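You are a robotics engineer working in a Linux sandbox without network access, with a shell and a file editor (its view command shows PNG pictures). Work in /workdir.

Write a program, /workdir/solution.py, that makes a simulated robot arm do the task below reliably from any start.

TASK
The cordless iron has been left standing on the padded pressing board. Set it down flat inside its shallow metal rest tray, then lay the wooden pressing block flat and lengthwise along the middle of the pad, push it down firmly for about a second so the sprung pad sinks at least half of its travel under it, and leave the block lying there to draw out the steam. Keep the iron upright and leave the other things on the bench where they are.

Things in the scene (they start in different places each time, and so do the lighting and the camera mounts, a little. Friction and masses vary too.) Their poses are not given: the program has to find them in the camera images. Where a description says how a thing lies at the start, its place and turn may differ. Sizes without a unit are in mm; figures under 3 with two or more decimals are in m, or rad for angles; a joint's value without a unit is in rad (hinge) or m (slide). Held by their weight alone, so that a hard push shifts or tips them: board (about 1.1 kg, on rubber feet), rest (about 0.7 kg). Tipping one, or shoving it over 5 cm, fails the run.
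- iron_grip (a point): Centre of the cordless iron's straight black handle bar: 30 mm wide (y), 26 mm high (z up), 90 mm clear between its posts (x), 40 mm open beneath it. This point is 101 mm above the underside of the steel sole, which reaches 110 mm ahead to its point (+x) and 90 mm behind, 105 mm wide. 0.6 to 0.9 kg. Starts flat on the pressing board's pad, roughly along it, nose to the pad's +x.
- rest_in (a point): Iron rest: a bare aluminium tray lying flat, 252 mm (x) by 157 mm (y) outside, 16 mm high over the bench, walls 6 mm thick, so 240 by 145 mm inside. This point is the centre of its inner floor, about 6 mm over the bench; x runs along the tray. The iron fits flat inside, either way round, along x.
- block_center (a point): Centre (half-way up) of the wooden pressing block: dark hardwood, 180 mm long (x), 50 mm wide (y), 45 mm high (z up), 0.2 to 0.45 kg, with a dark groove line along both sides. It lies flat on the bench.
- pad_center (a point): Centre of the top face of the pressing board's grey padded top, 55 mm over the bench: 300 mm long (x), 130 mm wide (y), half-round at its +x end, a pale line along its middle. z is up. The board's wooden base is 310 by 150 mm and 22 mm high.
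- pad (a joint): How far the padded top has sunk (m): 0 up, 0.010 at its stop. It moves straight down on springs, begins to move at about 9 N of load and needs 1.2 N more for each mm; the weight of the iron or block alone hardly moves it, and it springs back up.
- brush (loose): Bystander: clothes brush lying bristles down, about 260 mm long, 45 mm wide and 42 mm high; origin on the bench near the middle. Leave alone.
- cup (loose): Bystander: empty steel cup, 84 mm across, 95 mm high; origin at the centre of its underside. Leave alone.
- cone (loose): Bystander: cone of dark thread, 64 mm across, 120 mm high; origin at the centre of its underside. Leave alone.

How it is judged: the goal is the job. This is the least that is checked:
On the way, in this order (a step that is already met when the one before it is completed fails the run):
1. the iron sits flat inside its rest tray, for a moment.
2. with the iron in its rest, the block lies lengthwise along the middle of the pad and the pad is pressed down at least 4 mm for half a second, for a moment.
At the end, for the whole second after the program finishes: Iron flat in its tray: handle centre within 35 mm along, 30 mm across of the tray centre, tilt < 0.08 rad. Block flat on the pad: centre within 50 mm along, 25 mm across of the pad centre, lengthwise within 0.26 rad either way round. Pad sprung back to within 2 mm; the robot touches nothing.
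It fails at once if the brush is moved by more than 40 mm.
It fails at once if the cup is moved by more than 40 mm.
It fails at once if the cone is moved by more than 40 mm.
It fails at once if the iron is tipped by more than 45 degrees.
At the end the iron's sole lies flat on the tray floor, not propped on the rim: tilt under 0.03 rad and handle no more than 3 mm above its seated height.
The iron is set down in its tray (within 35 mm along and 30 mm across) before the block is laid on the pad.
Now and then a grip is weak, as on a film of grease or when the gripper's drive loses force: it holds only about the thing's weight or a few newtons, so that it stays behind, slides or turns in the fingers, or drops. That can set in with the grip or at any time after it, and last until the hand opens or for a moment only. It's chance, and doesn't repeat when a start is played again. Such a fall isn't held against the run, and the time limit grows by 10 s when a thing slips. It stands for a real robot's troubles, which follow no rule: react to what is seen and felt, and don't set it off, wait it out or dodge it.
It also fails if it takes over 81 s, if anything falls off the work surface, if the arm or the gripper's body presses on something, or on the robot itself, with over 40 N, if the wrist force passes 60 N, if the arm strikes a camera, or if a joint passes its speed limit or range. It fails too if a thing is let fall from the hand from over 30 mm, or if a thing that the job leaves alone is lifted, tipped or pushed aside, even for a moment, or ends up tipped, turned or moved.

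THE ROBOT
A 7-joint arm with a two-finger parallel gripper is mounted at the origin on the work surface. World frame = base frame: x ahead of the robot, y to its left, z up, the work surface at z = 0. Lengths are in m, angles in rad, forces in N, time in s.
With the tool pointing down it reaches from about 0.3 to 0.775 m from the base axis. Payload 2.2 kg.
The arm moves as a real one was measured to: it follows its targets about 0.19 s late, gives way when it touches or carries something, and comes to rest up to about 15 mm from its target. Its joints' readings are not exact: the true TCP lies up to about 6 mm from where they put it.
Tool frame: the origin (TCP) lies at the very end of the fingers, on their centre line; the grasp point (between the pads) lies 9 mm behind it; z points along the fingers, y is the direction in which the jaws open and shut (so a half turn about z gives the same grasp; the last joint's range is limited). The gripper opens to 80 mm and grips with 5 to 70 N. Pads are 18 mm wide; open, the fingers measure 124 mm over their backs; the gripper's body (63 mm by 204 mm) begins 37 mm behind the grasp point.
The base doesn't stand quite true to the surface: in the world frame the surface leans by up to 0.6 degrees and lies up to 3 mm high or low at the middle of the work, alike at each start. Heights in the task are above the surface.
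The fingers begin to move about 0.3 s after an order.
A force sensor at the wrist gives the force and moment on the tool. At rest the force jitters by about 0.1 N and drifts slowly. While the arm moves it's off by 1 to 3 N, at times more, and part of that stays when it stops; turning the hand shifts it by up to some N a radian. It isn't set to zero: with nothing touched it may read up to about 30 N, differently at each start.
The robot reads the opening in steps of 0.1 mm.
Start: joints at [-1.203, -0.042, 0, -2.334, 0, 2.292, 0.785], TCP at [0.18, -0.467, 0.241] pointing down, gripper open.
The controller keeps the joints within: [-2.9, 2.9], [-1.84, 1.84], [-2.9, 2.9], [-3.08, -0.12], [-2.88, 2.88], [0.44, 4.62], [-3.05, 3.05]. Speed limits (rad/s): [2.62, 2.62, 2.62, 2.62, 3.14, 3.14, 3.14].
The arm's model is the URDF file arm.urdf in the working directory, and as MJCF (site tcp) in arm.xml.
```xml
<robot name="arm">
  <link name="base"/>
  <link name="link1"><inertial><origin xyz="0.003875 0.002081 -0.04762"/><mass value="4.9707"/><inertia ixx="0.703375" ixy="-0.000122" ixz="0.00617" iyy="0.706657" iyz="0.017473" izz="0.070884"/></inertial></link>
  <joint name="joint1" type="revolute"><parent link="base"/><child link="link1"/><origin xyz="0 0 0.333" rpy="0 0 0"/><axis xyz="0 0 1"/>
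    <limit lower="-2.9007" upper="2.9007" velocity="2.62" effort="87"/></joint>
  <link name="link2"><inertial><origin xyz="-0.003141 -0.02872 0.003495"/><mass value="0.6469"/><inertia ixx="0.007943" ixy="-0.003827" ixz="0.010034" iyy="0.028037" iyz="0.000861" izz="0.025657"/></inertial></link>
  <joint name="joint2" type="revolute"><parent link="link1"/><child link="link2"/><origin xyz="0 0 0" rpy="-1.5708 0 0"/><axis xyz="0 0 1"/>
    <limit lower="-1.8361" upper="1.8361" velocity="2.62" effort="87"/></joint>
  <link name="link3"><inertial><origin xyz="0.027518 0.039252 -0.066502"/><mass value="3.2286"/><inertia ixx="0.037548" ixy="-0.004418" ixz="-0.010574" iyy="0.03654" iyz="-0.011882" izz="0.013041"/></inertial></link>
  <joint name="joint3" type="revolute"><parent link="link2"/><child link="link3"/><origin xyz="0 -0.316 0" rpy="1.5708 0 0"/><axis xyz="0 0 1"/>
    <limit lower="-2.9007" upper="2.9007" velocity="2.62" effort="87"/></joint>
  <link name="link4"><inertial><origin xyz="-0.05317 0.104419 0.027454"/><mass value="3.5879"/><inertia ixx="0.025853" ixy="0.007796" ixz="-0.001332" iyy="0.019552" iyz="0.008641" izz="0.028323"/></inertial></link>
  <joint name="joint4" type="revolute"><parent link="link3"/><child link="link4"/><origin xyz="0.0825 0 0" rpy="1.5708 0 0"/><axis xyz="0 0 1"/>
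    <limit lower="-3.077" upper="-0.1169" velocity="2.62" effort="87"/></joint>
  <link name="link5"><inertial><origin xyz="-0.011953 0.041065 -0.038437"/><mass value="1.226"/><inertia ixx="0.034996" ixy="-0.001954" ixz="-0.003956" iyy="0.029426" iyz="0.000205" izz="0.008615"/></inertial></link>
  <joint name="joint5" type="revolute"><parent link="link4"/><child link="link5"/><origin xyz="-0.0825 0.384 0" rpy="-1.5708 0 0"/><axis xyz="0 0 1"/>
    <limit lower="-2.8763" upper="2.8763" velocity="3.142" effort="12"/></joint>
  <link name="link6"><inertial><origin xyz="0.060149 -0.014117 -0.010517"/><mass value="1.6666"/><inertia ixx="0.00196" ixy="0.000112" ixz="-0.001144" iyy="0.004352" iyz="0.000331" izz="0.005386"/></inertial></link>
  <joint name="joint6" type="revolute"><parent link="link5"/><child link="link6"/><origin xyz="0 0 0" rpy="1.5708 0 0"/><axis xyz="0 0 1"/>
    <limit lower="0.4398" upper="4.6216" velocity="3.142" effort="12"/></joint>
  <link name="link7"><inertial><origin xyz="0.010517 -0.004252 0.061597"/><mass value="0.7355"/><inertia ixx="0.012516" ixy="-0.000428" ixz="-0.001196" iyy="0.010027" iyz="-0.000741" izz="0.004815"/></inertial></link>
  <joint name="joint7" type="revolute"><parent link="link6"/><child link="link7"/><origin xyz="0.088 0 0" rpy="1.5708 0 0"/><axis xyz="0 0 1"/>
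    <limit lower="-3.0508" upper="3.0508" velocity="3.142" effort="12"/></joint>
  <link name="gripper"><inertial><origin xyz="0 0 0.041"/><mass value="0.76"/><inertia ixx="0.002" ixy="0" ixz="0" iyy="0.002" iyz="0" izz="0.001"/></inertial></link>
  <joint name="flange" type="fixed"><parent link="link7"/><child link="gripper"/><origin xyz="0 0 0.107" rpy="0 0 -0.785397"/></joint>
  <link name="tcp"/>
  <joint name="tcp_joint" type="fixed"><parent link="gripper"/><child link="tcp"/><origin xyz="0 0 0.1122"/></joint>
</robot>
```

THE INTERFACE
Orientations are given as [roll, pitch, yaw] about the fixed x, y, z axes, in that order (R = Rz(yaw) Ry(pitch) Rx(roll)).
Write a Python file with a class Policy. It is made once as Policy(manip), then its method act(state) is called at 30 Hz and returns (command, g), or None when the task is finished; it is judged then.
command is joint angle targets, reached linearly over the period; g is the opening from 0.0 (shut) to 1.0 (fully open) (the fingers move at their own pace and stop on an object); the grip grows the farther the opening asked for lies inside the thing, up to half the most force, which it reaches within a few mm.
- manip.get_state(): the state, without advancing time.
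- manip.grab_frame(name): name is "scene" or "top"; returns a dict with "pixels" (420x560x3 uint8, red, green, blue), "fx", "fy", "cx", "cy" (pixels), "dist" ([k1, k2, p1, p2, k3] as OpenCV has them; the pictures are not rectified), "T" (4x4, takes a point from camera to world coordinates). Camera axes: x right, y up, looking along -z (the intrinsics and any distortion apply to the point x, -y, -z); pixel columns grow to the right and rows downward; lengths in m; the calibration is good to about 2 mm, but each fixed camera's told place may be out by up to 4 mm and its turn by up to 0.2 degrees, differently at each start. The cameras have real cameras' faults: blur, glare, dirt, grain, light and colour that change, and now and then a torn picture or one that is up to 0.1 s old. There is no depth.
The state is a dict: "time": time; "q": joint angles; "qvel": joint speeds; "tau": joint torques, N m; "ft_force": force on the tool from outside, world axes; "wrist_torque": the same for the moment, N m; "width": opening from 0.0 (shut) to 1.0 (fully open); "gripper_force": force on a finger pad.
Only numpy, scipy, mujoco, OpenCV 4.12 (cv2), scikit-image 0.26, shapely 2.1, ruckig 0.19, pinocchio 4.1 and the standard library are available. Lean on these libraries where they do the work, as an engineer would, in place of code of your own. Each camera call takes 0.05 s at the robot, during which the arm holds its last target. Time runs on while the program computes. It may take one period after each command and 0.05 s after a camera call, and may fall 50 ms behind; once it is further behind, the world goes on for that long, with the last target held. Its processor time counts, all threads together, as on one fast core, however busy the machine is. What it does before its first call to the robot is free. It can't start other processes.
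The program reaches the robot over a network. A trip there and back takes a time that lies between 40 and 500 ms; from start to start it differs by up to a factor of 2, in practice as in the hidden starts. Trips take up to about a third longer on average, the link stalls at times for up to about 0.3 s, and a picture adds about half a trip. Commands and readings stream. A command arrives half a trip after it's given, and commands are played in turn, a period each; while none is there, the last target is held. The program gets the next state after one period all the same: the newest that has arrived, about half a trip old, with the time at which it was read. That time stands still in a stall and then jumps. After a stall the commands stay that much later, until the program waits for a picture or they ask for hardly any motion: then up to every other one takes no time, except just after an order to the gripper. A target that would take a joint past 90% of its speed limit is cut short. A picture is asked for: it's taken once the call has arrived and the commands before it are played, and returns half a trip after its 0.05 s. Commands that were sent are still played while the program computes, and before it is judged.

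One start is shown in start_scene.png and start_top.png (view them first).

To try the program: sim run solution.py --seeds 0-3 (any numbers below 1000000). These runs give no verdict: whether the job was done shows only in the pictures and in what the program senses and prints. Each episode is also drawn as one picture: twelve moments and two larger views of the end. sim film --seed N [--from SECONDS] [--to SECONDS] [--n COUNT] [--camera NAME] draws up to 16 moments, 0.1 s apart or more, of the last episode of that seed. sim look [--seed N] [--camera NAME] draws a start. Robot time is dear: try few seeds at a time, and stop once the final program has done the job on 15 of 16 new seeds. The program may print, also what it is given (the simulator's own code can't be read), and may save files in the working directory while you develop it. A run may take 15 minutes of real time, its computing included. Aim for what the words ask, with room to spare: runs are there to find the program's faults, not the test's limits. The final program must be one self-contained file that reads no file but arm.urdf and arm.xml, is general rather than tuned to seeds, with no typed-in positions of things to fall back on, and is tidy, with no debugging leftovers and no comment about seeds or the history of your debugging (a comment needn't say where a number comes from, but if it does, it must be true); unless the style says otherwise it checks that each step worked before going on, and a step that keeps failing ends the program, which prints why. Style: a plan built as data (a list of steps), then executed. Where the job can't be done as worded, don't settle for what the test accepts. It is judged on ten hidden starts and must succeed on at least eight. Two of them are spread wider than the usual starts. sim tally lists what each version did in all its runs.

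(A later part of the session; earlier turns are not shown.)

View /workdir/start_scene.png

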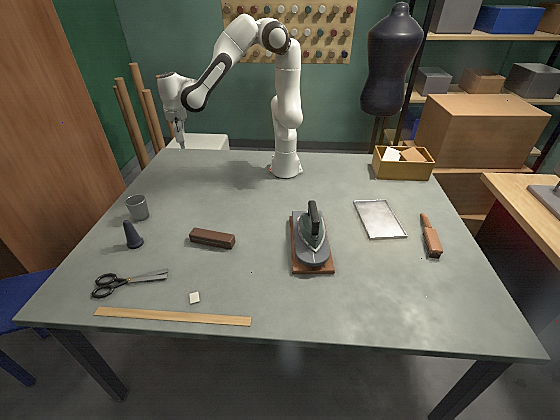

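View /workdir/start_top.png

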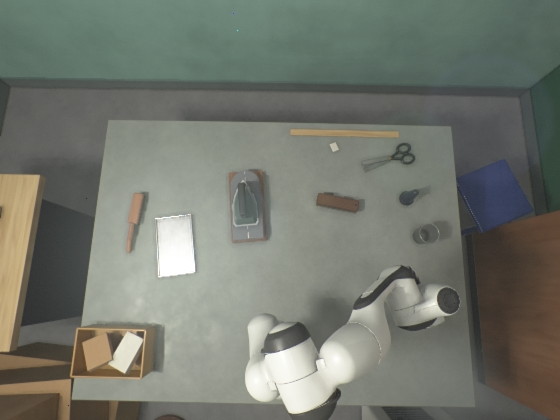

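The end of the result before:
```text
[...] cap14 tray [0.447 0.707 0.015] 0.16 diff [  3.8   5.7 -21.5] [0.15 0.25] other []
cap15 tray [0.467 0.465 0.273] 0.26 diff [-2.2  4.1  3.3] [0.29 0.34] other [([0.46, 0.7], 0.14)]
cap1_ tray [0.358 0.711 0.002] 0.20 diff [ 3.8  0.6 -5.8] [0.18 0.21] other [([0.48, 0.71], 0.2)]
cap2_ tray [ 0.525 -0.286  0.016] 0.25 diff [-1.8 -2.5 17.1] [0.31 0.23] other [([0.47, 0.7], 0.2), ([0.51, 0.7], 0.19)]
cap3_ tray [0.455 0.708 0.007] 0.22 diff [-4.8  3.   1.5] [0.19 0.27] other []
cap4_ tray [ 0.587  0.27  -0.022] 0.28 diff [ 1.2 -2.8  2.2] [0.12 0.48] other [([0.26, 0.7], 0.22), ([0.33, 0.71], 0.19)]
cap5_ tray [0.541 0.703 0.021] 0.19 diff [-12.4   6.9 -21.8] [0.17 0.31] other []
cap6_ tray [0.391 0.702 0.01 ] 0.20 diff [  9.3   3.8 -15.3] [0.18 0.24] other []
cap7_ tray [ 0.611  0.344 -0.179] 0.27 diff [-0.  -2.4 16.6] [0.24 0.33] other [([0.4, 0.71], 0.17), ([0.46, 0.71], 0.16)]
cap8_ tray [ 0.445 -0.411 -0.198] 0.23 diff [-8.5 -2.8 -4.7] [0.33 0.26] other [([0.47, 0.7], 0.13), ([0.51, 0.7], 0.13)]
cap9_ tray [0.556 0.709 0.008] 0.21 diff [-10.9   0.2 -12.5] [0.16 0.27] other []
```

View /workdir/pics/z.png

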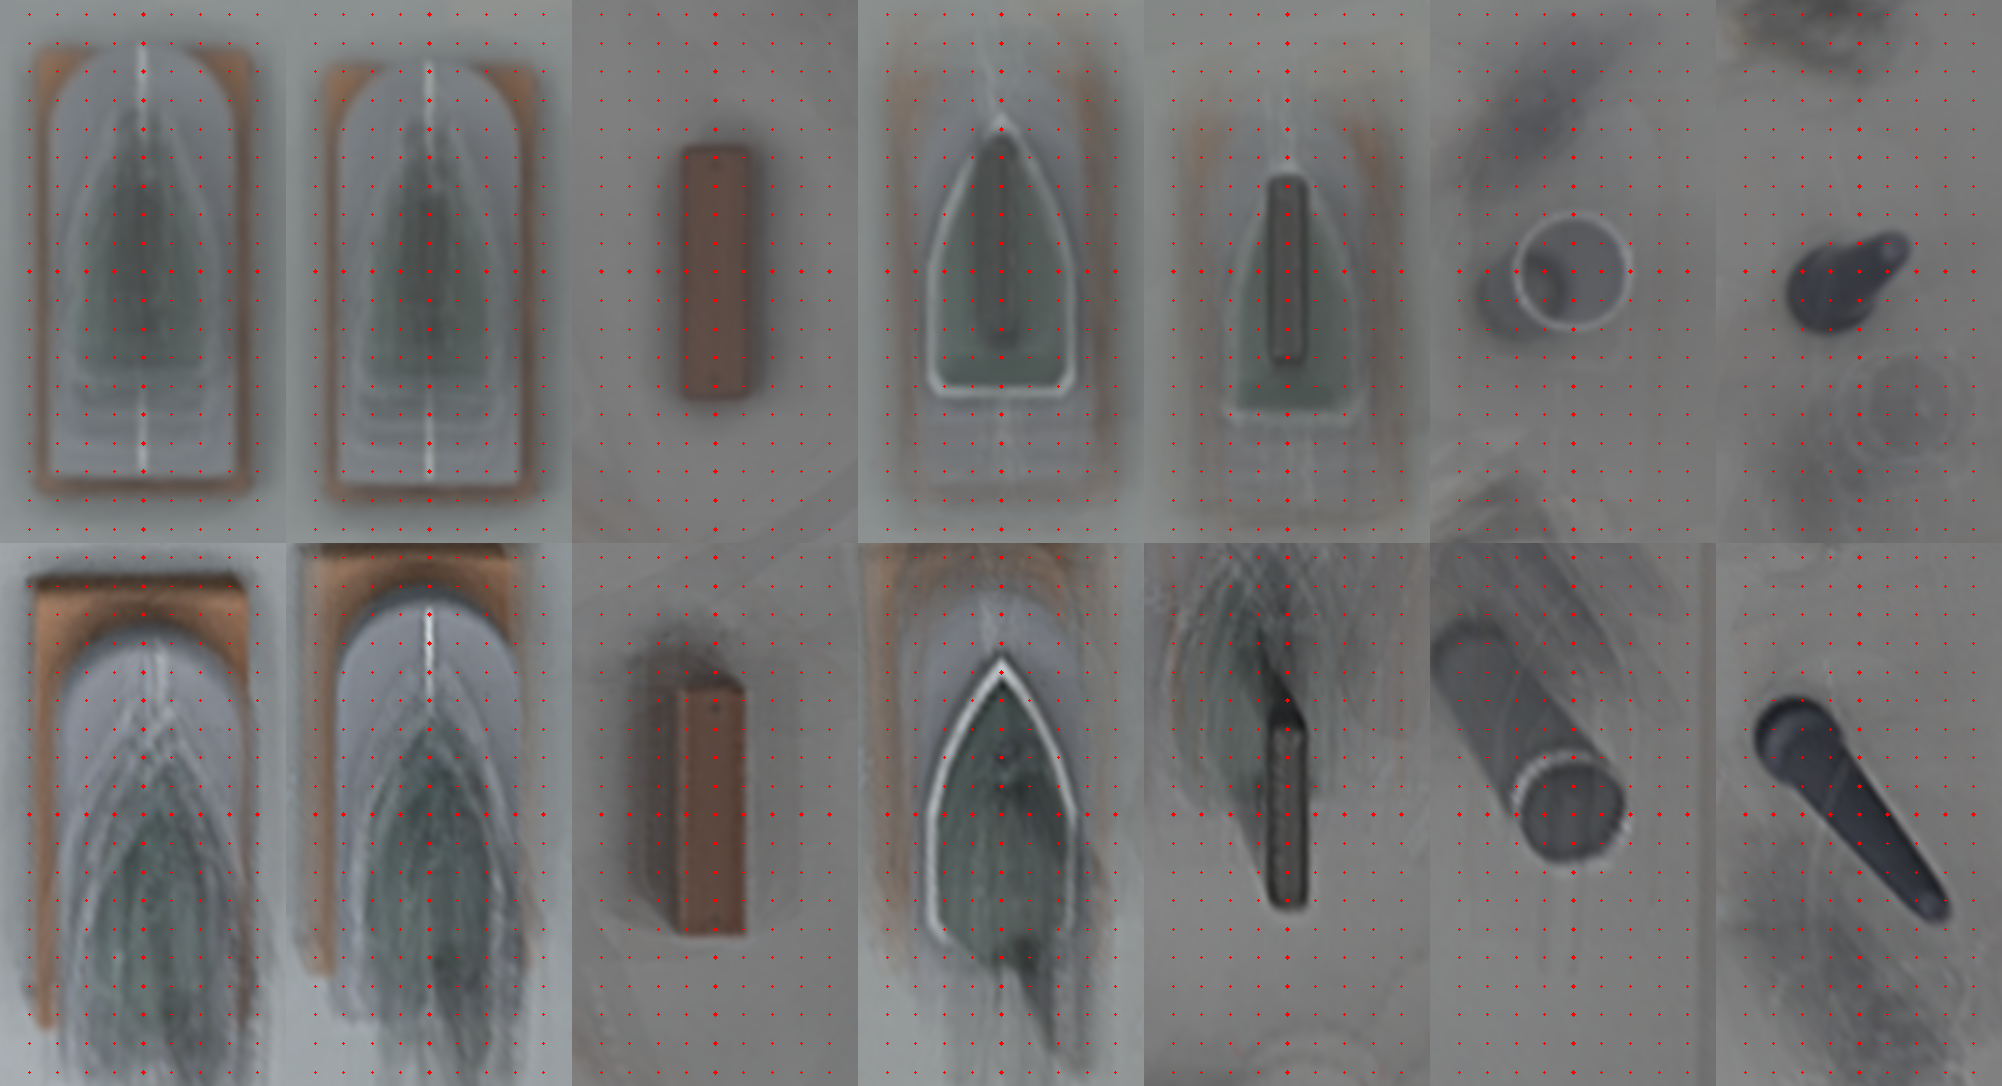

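```bash
cd /workdir; cat > probe.py <<'E'
import numpy as np, mujoco, pickle, os
from scipy.spatial.transform import Rotation as Ro
M=mujoco.MjModel.from_xml_path('arm.xml'); D=mujoco.MjData(M)
def fk(q):
    D.qpos[:]=q; mujoco.mj_kinematics(M,D); return D.site_xpos[0].copy(), Ro.from_matrix(D.site_xmat[0].reshape(3,3))
def ik(q,p,R):
    q=q.copy()
    for _ in range(4):
        a,b=fk(q); mujoco.mj_comPos(M,D); J=np.zeros((6,7)); mujoco.mj_jacSite(M,D,J[:3],J[3:],0)
        J[:,2]=0
        q+=J.T@np.linalg.solve(J@J.T+1e-5*np.eye(6),np.r_[p-a,(R*b.inv()).as_rotvec()])
    return q
class Policy:
    def __init__(s,m): s.m=m; s.g=s.run(); s.log=[]
    def act(s,st):
        s.st=st
        r=next(s.g,None)
        if r is None: pickle.dump(s.log,open('/workdir/data/probe.pkl','wb')); return None
        p,R=fk(st['q']); s.log.append(np.r_[st['time'],s.p,p,(R*s.R.inv()).as_rotvec(),st['ft_force'],st['width'],st['gripper_force']]); return r
    def mv(s,p,yaw,T,w,g=1,stop=None):
        p0,y0=s.p.copy(),s.yaw; n=int(T*30)
        for i in range(1,n+1):
            t=i/n; k=t**3*(10-15*t+6*t*t) if stop is None else t
            s.p=p0+(np.array(p)-p0)*k; s.yaw=y0+(yaw-y0)*k; s.R=Ro.from_euler('xyz',[np.pi,0,s.yaw])
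            s.q=ik(s.q,s.p,s.R); yield s.q,g
            if stop and stop(): break
        for i in range(int(w*30)): yield s.q,g
    def run(s):
        s.q=s.st['q'].copy(); s.p,R=fk(s.q); s.yaw=R.as_euler('xyz')[2]
        yield from s.mv([.6,0,.25],0,2,1.2)
        for d in (.003,.006,.009,.006,.003,0): yield from s.mv([.6+d,d,.25],0,.2,.5)
        yield from s.mv([.33,-.15,.25],0,1.5,.8,0)
        yield from s.mv([.33,-.15,.04],0,1.3,1,0)
        f=s.st['ft_force'][2]
        yield from s.mv([.33,-.15,-.04],0,4,1,0,lambda:s.st['ft_force'][2]-f>14)
        yield from s.mv([.33,-.15,.1],0,1,1.5,1)
E
sim run probe.py --seeds 2; python3 -c "
import pickle,numpy as np
np.set_printoptions(suppress=True,linewidth=170,precision=1)
L=np.array(pickle.load(open('data/probe.pkl','rb')))
for r in L[::4]: print('%.2f'%r[0],r[1:4]*1e3,(r[4:7]-r[1:4])*1e3,r[7:10]*1e3,r[10:13]-L[0,10:13],'%.2f %.1f'%(r[13],r[14]))"
```

```text
seed 2: ran (19.37 s)
  peaks (forces smoothed over 0.04 s; joint_speed as a share of its limit): {'wrist_N': 11.84, 'joint_speed': 0.5}
seed 2 drawn, picture: /workdir/pics/film_17_2.png
1 run
0.00 [ 179.5 -465.8  239.4] [-0. -0. -0.] [ 3.7  1.4 -0.1] [0. 0. 0.] 1.00 0.0
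0.12 [ 181.6 -463.4  239.5] [-2.1 -2.4 -0.1] [ 3.7  1.4 -6.1] [-0.1 -0.1  0.1] 1.00 0.0
0.25 [ 190.7 -453.4  239.7] [-11.4 -11.7  -1. ] [  5.2   2.1 -32. ] [ 0.  -0.4  0.1] 1.00 0.0
0.38 [ 209.6 -432.5  240.2] [-28.8 -30.7  -2.8] [  8.    3.5 -81.7] [-0.8 -0.4 -0.3] 1.00 0.0
0.52 [ 239.1 -399.8  240.9] [-48.1 -55.4  -6.5] [  14.3    7.2 -141.1] [-1.2 -1.5 -0.4] 1.00 0.0
0.65 [ 278.4 -356.2  241.9] [-66.3 -80.3  -9.8] [  20.3   12.5 -198.5] [-1.7 -0.5 -0.2] 1.00 0.0
0.78 [ 325.2 -304.3  243.1] [ -80.4 -100.5  -10.7] [  22.    17.3 -240.9] [-1.4 -1.8  0.5] 1.00 0.0
0.92 [ 376.6 -247.4  244.4] [ -89.4 -112.8   -9.9] [  18.7   20.  -269.2] [-0.4 -1.8  0.1] 1.00 0.0
1.05 [ 428.9 -189.5  245.7] [ -93.1 -115.5   -8.2] [  11.9   19.3 -283.4] [-0.  -0.9  0.2] 1.00 0.0
1.18 [ 478.4 -134.6  246.9] [ -93.9 -108.6   -6.8] [   5.7   15.6 -278.9] [-0.7 -0.8 -1. ] 1.00 0.0
1.32 [521.9 -86.5 248. ] [-94.  -95.7  -3.7] [   0.3    5.6 -260.2] [-0.4 -0.4 -0.7] 1.00 0.0
1.45 [556.5 -48.2 248.9] [-86.  -80.3   0.1] [  -2.4  -10.2 -225.1] [ 0.2  1.4 -1. ] 1.00 0.0
1.58 [580.7 -21.4 249.5] [-69.1 -60.    1.4] [  -1.6  -21.9 -185.1] [0.2 2.5 0.2] 1.00 0.0
1.71 [594.4  -6.2 249.9] [-50.3 -38.9   0.1] [   0.3  -21.4 -138. ] [ 1.3  1.4 -0.8] 1.00 0.0
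1.85 [599.5  -0.5 250. ] [-27.8 -15.8  -2.5] [  1.4 -17.2 -79. ] [ 0.8  1.9 -0.4] 1.00 0.0
1.98 [600.   0. 250.] [-12.1  -1.8  -4.8] [  1.9 -13.5 -39.3] [ 0.2  1.9 -0.3] 1.00 0.0
2.12 [600.   0. 250.] [-4.4  2.6 -6.1] [  2.  -11.  -21.7] [ 0.2  1.4 -0.4] 1.00 0.0
2.25 [600.   0. 250.] [-2.2  2.4 -6.1] [  1.9 -10.  -16.6] [-0.4  0.7  0. ] 1.00 0.0
2.38 [600.   0. 250.] [-1.9  2.2 -5.5] [  1.8 -10.  -15.1] [-0.4  0.9  0.1] 1.00 0.0
2.52 [600.   0. 250.] [-1.8  2.2 -5.4] [  1.8 -10.  -14.7] [-0.4  0.8  0. ] 1.00 0.0
2.64 [600.   0. 250.] [-1.9  2.2 -5.4] [  1.8  -9.9 -14.5] [-0.3  0.9  0.1] 1.00 0.0
2.78 [600.   0. 250.] [-1.9  2.2 -5.4] [  1.8  -9.9 -14.5] [-0.3  0.8  0. ] 1.00 0.0
2.92 [600.   0. 250.] [-1.9  2.2 -5.4] [  1.8  -9.9 -14.5] [-0.2  0.9  0.1] 1.00 0.0
3.05 [600.   0. 250.] [-1.9  2.2 -5.4] [  1.8  -9.9 -14.5] [-0.3  0.8  0.1] 1.00 0.0
3.17 [600.1   0.1 250. ] [-2.   2.1 -5.4] [  1.8  -9.9 -14.5] [-0.3  0.9  0.1] 1.00 0.0
3.32 [602.9   2.9 250. ] [-4.8 -0.7 -5.4] [  1.8  -9.9 -14.5] [-0.3  0.9  0.2] 1.00 0.0
3.45 [603.   3. 250.] [-4.7 -0.8 -5.2] [  1.8 -10.  -14.5] [-0.5  0.8 -0. ] 1.00 0.0
3.58 [603.   3. 250.] [-3.7 -0.5 -4.5] [  1.8 -10.5 -14. ] [-0.2  0.7  0.2] 1.00 0.0
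3.72 [603.   3. 250.] [-3.  -0.1 -4.4] [  1.9 -10.7 -13.4] [-0.2  0.6  0.2] 1.00 0.0
3.85 [603.   3. 250.] [-2.8 -0.1 -4.6] [  1.9 -10.5 -13.3] [-0.2  0.8  0.3] 1.00 0.0
3.98 [605.4   5.4 250. ] [-5.1 -2.4 -4.7] [  1.9 -10.3 -13.3] [-0.2  0.8  0.3] 1.00 0.0
4.11 [606.   6. 250.] [-5.6 -3.  -4.6] [  1.9 -10.4 -13.1] [-0.3  0.7  0.3] 1.00 0.0
4.24 [606.   6. 250.] [-4.4 -1.7 -4.3] [  1.9 -10.7 -11. ] [-0.3  0.8  0.3] 1.00 0.0
4.38 [606.   6. 250.] [-3.2 -0.3 -4.4] [  1.9 -10.7  -8.7] [-0.   0.9  0.2] 1.00 0.0
4.52 [606.   6. 250.] [-2.8 -0.  -4.7] [  2.  -10.4  -8.2] [0.  0.8 0.3] 1.00 0.0
4.65 [607.5   7.5 250. ] [-4.2 -1.5 -4.8] [  2.  -10.3  -8.2] [0.2 0.9 0.2] 1.00 0.0
4.78 [609.   9. 250.] [-5.7 -3.  -4.7] [  2.  -10.3  -8.2] [0.3 0.9 0.2] 1.00 0.0
4.92 [609.   9. 250.] [-4.7 -2.2 -4.4] [  2.  -10.5  -6.9] [0.  0.6 0.1] 1.00 0.0
5.05 [609.   9. 250.] [-3.4 -0.7 -4.3] [  2.  -10.7  -4.6] [-0.2  1.   0. ] 1.00 0.0
5.17 [609.   9. 250.] [-2.9 -0.3 -4.6] [  2.  -10.5  -3.8] [-0.1  0.9 -0. ] 1.00 0.0
5.32 [608.4   8.4 250. ] [-2.1  0.3 -4.8] [  2.  -10.3  -3.8] [-0.   0.8 -0. ] 1.00 0.0
5.45 [606.   6. 250.] [ 0.3  2.7 -4.7] [  2.  -10.3  -3.8] [-0.   0.8  0.1] 1.00 0.0
5.58 [606.   6. 250.] [ 0.2  2.7 -4.8] [ 2.  -9.9 -3.9] [-0.4  1.   0.2] 1.00 0.0
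5.72 [606.   6. 250.] [ 0.2  2.2 -4.8] [ 1.8 -9.6 -4.7] [-0.1  0.7  0.2] 1.00 0.0
5.85 [606.   6. 250.] [ 0.2  1.9 -4.8] [ 1.7 -9.6 -5.1] [-0.2  0.6  0.2] 1.00 0.0
5.97 [605.9   5.9 250. ] [ 0.3  2.  -4.8] [ 1.7 -9.6 -5.1] [-0.2  0.8  0.2] 1.00 0.0
6.12 [603.1   3.1 250. ] [ 3.1  4.8 -4.8] [ 1.7 -9.6 -5.1] [-0.2  0.8  0.2] 1.00 0.0
6.24 [603.   3. 250.] [ 3.1  4.7 -4.8] [ 1.6 -9.4 -5.4] [-0.2  0.9  0.2] 1.00 0.0
6.38 [603.   3. 250.] [ 3.   3.4 -4.9] [ 1.1 -8.9 -7.6] [-0.1  0.7 -0.1] 1.00 0.0
6.52 [603.   3. 250.] [ 3.   2.7 -4.9] [ 0.8 -8.8 -8.6] [-0.3  0.7 -0. ] 1.00 0.0
6.64 [603.   3. 250.] [ 3.   2.7 -4.9] [ 0.8 -8.8 -8.6] [-0.2  0.7  0. ] 1.00 0.0
6.78 [600.6   0.6 250. ] [ 5.4  5.1 -4.9] [ 0.8 -8.8 -8.6] [-0.2  0.6 -0. ] 1.00 0.0
6.92 [600.   0. 250.] [ 6.   5.6 -4.9] [ 0.8 -8.7 -8.7] [-0.1  0.9  0.1] 1.00 0.0
7.05 [600.   0. 250.] [ 5.6  4.5 -5.3] [  0.3  -7.7 -10.4] [-0.2  0.8  0.1] 1.00 0.0
7.18 [600.   0. 250.] [ 5.2  3.6 -5.8] [  0.1  -6.5 -11.9] [-0.3  0.8  0.2] 1.00 0.0
7.32 [600.   0. 250.] [ 5.1  3.5 -5.9] [  0.   -6.3 -12.1] [-0.5  0.9  0.1] 1.00 0.0
7.44 [599.3  -0.4 250. ] [ 5.8  3.9 -5.9] [  0.   -6.3 -12.1] [-0.4  0.9  0.2] 1.00 0.0
7.58 [592.1  -4.4 250. ] [13.1  7.9 -5.9] [  0.   -6.3 -12.1] [-0.2  1.   0.2] 1.00 0.0
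7.72 [573.6 -14.7 250. ] [30.9 17.8 -6.6] [  0.   -4.9 -12.5] [ 0.1  1.1 -0. ] 1.00 0.0
7.84 [543.3 -31.5 250. ] [56.5 31.4 -8.6] [ -0.1   2.1 -12.5] [ 0.2  0.7 -0.4] 0.91 0.0
7.98 [503.7 -53.5 250. ] [ 79.8  42.6 -10.4] [ -0.   17.9 -12.5] [0.5 1.8 0.3] 0.74 0.0
8.12 [459.4 -78.1 250. ] [ 97.9  48.9 -10.2] [  1.   28.9 -13.2] [1.4 1.6 0.9] 0.58 0.0
8.25 [ 415.7 -102.4  250. ] [105.   48.4  -8.8] [  3.2  34.5 -14.5] [ 0.9  1.5 -0.1] 0.41 0.0
8.38 [ 378.1 -123.3  250. ] [101.4  43.7  -7.2] [  6.5  38.5 -15.9] [-0.1  0.9 -0.3] 0.26 0.0
8.51 [ 350.6 -138.5  250. ] [82.8 32.9 -5.7] [ 11.   40.5 -17.3] [-0.3  0.2 -0.1] 0.09 0.0
8.65 [ 335.2 -147.1  250. ] [54.2 19.4 -4.5] [ 14.7  37.8 -17.9] [-0.6 -0.   0. ] 0.01 0.0
8.78 [ 330.2 -149.9  250. ] [28.3  8.5 -4. ] [ 15.3  30.7 -17.7] [-1.1 -0.1 -0.1] 0.01 0.0
8.92 [ 330. -150.  250.] [ 9.9  2.  -3.7] [ 14.2  23.9 -16.8] [-1.1  0.4 -0.3] 0.01 0.0
9.05 [ 330. -150.  250.] [ 2.6  0.9 -3.5] [ 13.   19.9 -15.4] [-0.7  0.5  0.1] 0.01 0.0
9.18 [ 330. -150.  250.] [ 1.2  1.5 -3.4] [ 12.7  19.  -14.6] [-0.3  0.8 -0. ] 0.01 0.0
9.31 [ 330. -150.  250.] [ 1.2  1.5 -3.5] [ 12.7  19.1 -14.4] [-0.   0.8 -0. ] 0.01 0.0
9.44 [ 330. -150.  250.] [ 1.2  1.5 -3.5] [ 12.7  19.1 -14.3] [-0.1  0.7  0. ] 0.01 0.0
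9.58 [ 330. -150.  250.] [ 1.2  1.5 -3.5] [ 12.7  19.1 -14.3] [-0.   0.7 -0. ] 0.01 0.0
9.62 [ 330.  -150.   249.7] [ 1.2  1.5 -3.2] [ 12.7  19.1 -14.3] [-0.1  0.7 -0. ] 0.01 0.0
9.85 [ 330. -150.  244.] [1.2 1.5 2.5] [ 12.7  19.1 -14.3] [-0.1  0.7 -0. ] 0.01 0.0
9.97 [ 330.  -150.   226.8] [ 1.1  1.5 19.6] [ 12.8  19.3 -14.3] [0.  0.5 0.3] 0.01 0.0
10.12 [ 330.  -150.   197.7] [ 0.6  1.8 46.2] [ 11.1  15.4 -14.3] [0.1 0.5 0.5] 0.01 0.0
10.25 [ 330.  -150.   160.1] [-0.2  2.1 72.6] [  6.7   5.8 -14.4] [-0.2  0.1  1.3] 0.01 0.0
10.38 [ 330. -150.  120.] [-1.   2.5 88.8] [  2.5  -3.  -14.6] [-0.5  1.1  1.3] 0.01 0.0
10.51 [ 330.  -150.    84.1] [-2.   2.9 93. ] [ -0.5  -8.  -14.7] [-0.   1.1  0.8] 0.01 0.0
10.64 [ 330.  -150.    57.7] [-3.1  3.2 81.2] [ -1.9  -8.8 -14.8] [ 0.3  1.  -0.8] 0.01 0.0
10.78 [ 330.  -150.    43.6] [-4.4  3.4 56. ] [ -1.5  -4.7 -14.8] [-0.1  0.5 -0.2] 0.01 0.0
10.91 [ 330. -150.   40.] [-6.9  4.3 30.1] [  0.9   3.1 -14.7] [-0.3  0.6 -0.3] 0.01 0.0
11.05 [ 330. -150.   40.] [-7.5  4.3  8. ] [  4.1  12.4 -14.6] [-0.3  1.3 -0.4] 0.01 0.0
11.18 [ 330. -150.   40.] [-6.2  3.6 -1.2] [  6.1  17.7 -14.6] [-0.   0.8 -0.6] 0.01 0.0
11.31 [ 330. -150.   40.] [-4.6  2.9 -2.5] [  6.1  17.8 -14.6] [-0.2  0.7  0.2] 0.01 0.0
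11.45 [ 330. -150.   40.] [-3.5  2.4 -2.1] [  5.3  16.  -14.6] [-0.2  0.7  0.1] 0.01 0.0
11.58 [ 330. -150.   40.] [-3.4  2.4 -2. ] [  5.2  15.9 -14.6] [-0.1  0.7 -0. ] 0.01 0.0
11.71 [ 330. -150.   40.] [-3.4  2.4 -2. ] [  5.2  15.9 -14.6] [-0.2  0.7  0.1] 0.01 0.0
11.85 [ 330. -150.   40.] [-3.4  2.4 -2. ] [  5.2  15.9 -14.6] [-0.3  0.8  0.2] 0.01 0.0
11.98 [ 330.  -150.    39.3] [-3.4  2.4 -1.4] [  5.2  15.9 -14.6] [-0.2  0.7  0.2] 0.01 0.0
12.12 [ 330.  -150.    36.7] [-3.5  2.4  1.3] [  5.2  15.9 -14.6] [-0.2  0.8  0.2] 0.01 0.0
12.25 [ 330. -150.   34.] [-3.4  2.4  4. ] [  5.1  15.7 -14.6] [-0.1  0.7  0.1] 0.01 0.0
12.38 [ 330.  -150.    31.3] [-3.2  2.3  6.2] [  4.5  14.2 -14.6] [-0.2  0.8  0.3] 0.01 0.0
12.52 [ 330.  -150.    28.7] [-3.6  2.4  6.9] [  4.1  13.6 -14.5] [0.1 0.4 0. ] 0.01 0.0
12.65 [ 330. -150.   26.] [-4.2  2.7  6.9] [  4.1  13.7 -14.5] [-0.2  0.6  0.3] 0.01 0.0
12.78 [ 330.  -150.    23.3] [-4.4  2.8  6.8] [  4.1  14.  -14.5] [0.  1.1 0.2] 0.01 0.0
12.92 [ 330.  -150.    20.7] [-4.4  2.7  6.8] [  4.   14.1 -14.5] [-0.4  0.8  0.1] 0.01 0.0
13.05 [ 330. -150.   18.] [-4.3  2.6  6.8] [  4.   14.1 -14.5] [0.1 1.  0.1] 0.01 0.0
13.18 [ 330.  -150.    15.3] [-4.3  2.6  6.9] [  3.9  14.2 -14.4] [-0.1  0.6 -0.1] 0.01 0.0
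13.31 [ 330.  -150.    12.7] [-4.3  2.6  7.1] [  3.8  14.3 -14.4] [-0.1  1.1  0.1] 0.01 0.0
13.45 [ 330. -150.   10.] [-4.2  2.5  6.9] [  3.8  14.4 -14.4] [-0.4  0.7  0.1] 0.01 0.0
13.57 [ 330.  -150.     7.3] [-4.2  2.5  7.1] [  3.7  14.4 -14.4] [-0.2  0.8 -0.1] 0.01 0.0
13.72 [ 330.  -150.     4.7] [-4.2  2.4  7. ] [  3.6  14.5 -14.3] [-0.   0.7  0. ] 0.01 0.0
13.85 [ 330. -150.    2.] [-4.2  2.4  7. ] [  3.6  14.6 -14.3] [ 0.1  0.5 -0.1] 0.01 0.0
13.97 [ 330.  -150.    -0.7] [-4.1  2.4  7.2] [  3.5  14.7 -14.3] [-0.   0.9  0. ] 0.01 0.0
14.12 [ 330.  -150.    -3.3] [-4.1  2.3  7.1] [  3.4  14.8 -14.3] [0.1 0.9 0. ] 0.01 0.0
14.25 [ 330. -150.   -6.] [-4.1  2.3  7.1] [  3.4  14.8 -14.2] [0.  0.9 0. ] 0.01 0.0
14.38 [ 330.  -150.    -8.7] [-4.1  2.2  7.1] [  3.3  14.9 -14.1] [ 0.   0.7 -0. ] 0.01 0.0
14.51 [ 330.  -150.   -10.7] [-3.9  2.2  6.8] [  3.   14.5 -12.9] [-9.1  6.5 28.3] 0.01 15.4
14.64 [ 330.  -150.   -10.7] [-4.   2.2  6.9] [  2.7  13.8 -12.9] [-3.2  2.9  7.7] 0.01 3.8
14.78 [ 330.  -150.   -10.7] [-4.   2.2  6.9] [  2.7  13.8 -12.9] [-3.2  2.8  7.7] 0.01 3.9
14.92 [ 330.  -150.   -10.7] [-4.   2.2  6.9] [  2.7  13.8 -12.9] [-3.3  2.8  7.8] 0.01 3.9
15.05 [ 330.  -150.   -10.7] [-4.   2.2  6.9] [  2.7  13.8 -12.9] [-3.2  2.8  7.8] 0.01 3.9
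15.18 [ 330.  -150.   -10.7] [-4.   2.2  6.9] [  2.7  13.8 -12.9] [-3.2  2.8  7.8] 0.01 3.9
15.32 [ 330.  -150.   -10.7] [-4.   2.2  6.9] [  2.7  13.8 -12.9] [-3.2  2.8  7.9] 0.01 3.9
15.45 [ 330.  -150.   -10.7] [-4.   2.3  6.9] [  2.7  13.8 -12.9] [-3.2  2.8  7.9] 0.01 3.9
15.58 [ 330.  -150.    -9.7] [-4.   2.2  6. ] [  2.7  13.8 -12.9] [-3.2  2.8  7.9] 0.01 3.9
15.72 [ 330.  -150.    -1.1] [-4.   2.3 -2.7] [  2.7  13.8 -12.9] [-3.2  2.7  7.9] 0.01 3.9
15.84 [ 330.  -150.    18.3] [ -4.    2.2 -22. ] [  2.7  13.8 -12.5] [-3.3  2.8  7.9] 0.01 3.9
15.97 [ 330.  -150.    44.7] [ -3.1   2.3 -47.6] [  2.1  11.6 -11.8] [-0.4  0.8 -0.6] 0.09 0.0
16.12 [ 330. -150.   71.] [  0.9   0.6 -65.5] [  0.4   7.3 -11.8] [-0.7  1.3 -1.4] 0.26 0.0
16.25 [ 330.  -150.    90.4] [  5.9  -1.5 -64.3] [  2.    9.7 -12. ] [ 0.1  0.7 -0.5] 0.43 0.0
16.38 [ 330.  -150.    99.1] [  9.5  -3.  -44.9] [  2.1   8.  -12.2] [0.2 0.2 0.7] 0.59 0.0
16.51 [ 330. -150.  100.] [ 10.   -3.  -22.2] [  0.4   2.6 -12.3] [0.3 0.2 1. ] 0.75 0.0
16.65 [ 330. -150.  100.] [ 7.7 -1.8 -7. ] [ -2.1  -4.4 -12.3] [0.  0.6 0.8] 0.93 0.0
16.78 [ 330. -150.  100.] [ 5.1 -0.6 -3.8] [ -2.9  -6.4 -12.3] [-0.5  0.6  0.2] 1.00 0.0
16.79 [ 330. -150.  100.] [ 4.9 -0.5 -3.8] [ -2.8  -6.3 -12.3] [-0.3  0.6  0.2] 1.00 0.0
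17.05 [ 330. -150.  100.] [ 3.   0.4 -4.8] [ -1.4  -3.  -12.3] [-0.1  0.7 -0. ] 1.00 0.0
17.18 [ 330. -150.  100.] [ 3.   0.4 -4.8] [ -1.4  -3.  -12.3] [-0.2  0.7 -0.1] 1.00 0.0
17.31 [ 330. -150.  100.] [ 3.   0.4 -4.8] [ -1.4  -3.  -12.3] [-0.1  0.7 -0.1] 1.00 0.0
17.45 [ 330. -150.  100.] [ 3.   0.4 -4.8] [ -1.4  -3.  -12.3] [-0.1  0.7 -0.1] 1.00 0.0
17.58 [ 330. -150.  100.] [ 3.   0.4 -4.8] [ -1.4  -3.  -12.3] [-0.1  0.6 -0. ] 1.00 0.0
17.72 [ 330. -150.  100.] [ 3.   0.4 -4.8] [ -1.4  -3.  -12.3] [-0.1  0.7 -0.1] 1.00 0.0
17.84 [ 330. -150.  100.] [ 3.   0.4 -4.8] [ -1.4  -3.  -12.3] [-0.1  0.8 -0.1] 1.00 0.0
17.98 [ 330. -150.  100.] [ 3.   0.4 -4.8] [ -1.4  -3.  -12.3] [-0.1  0.7 -0.1] 1.00 0.0
```

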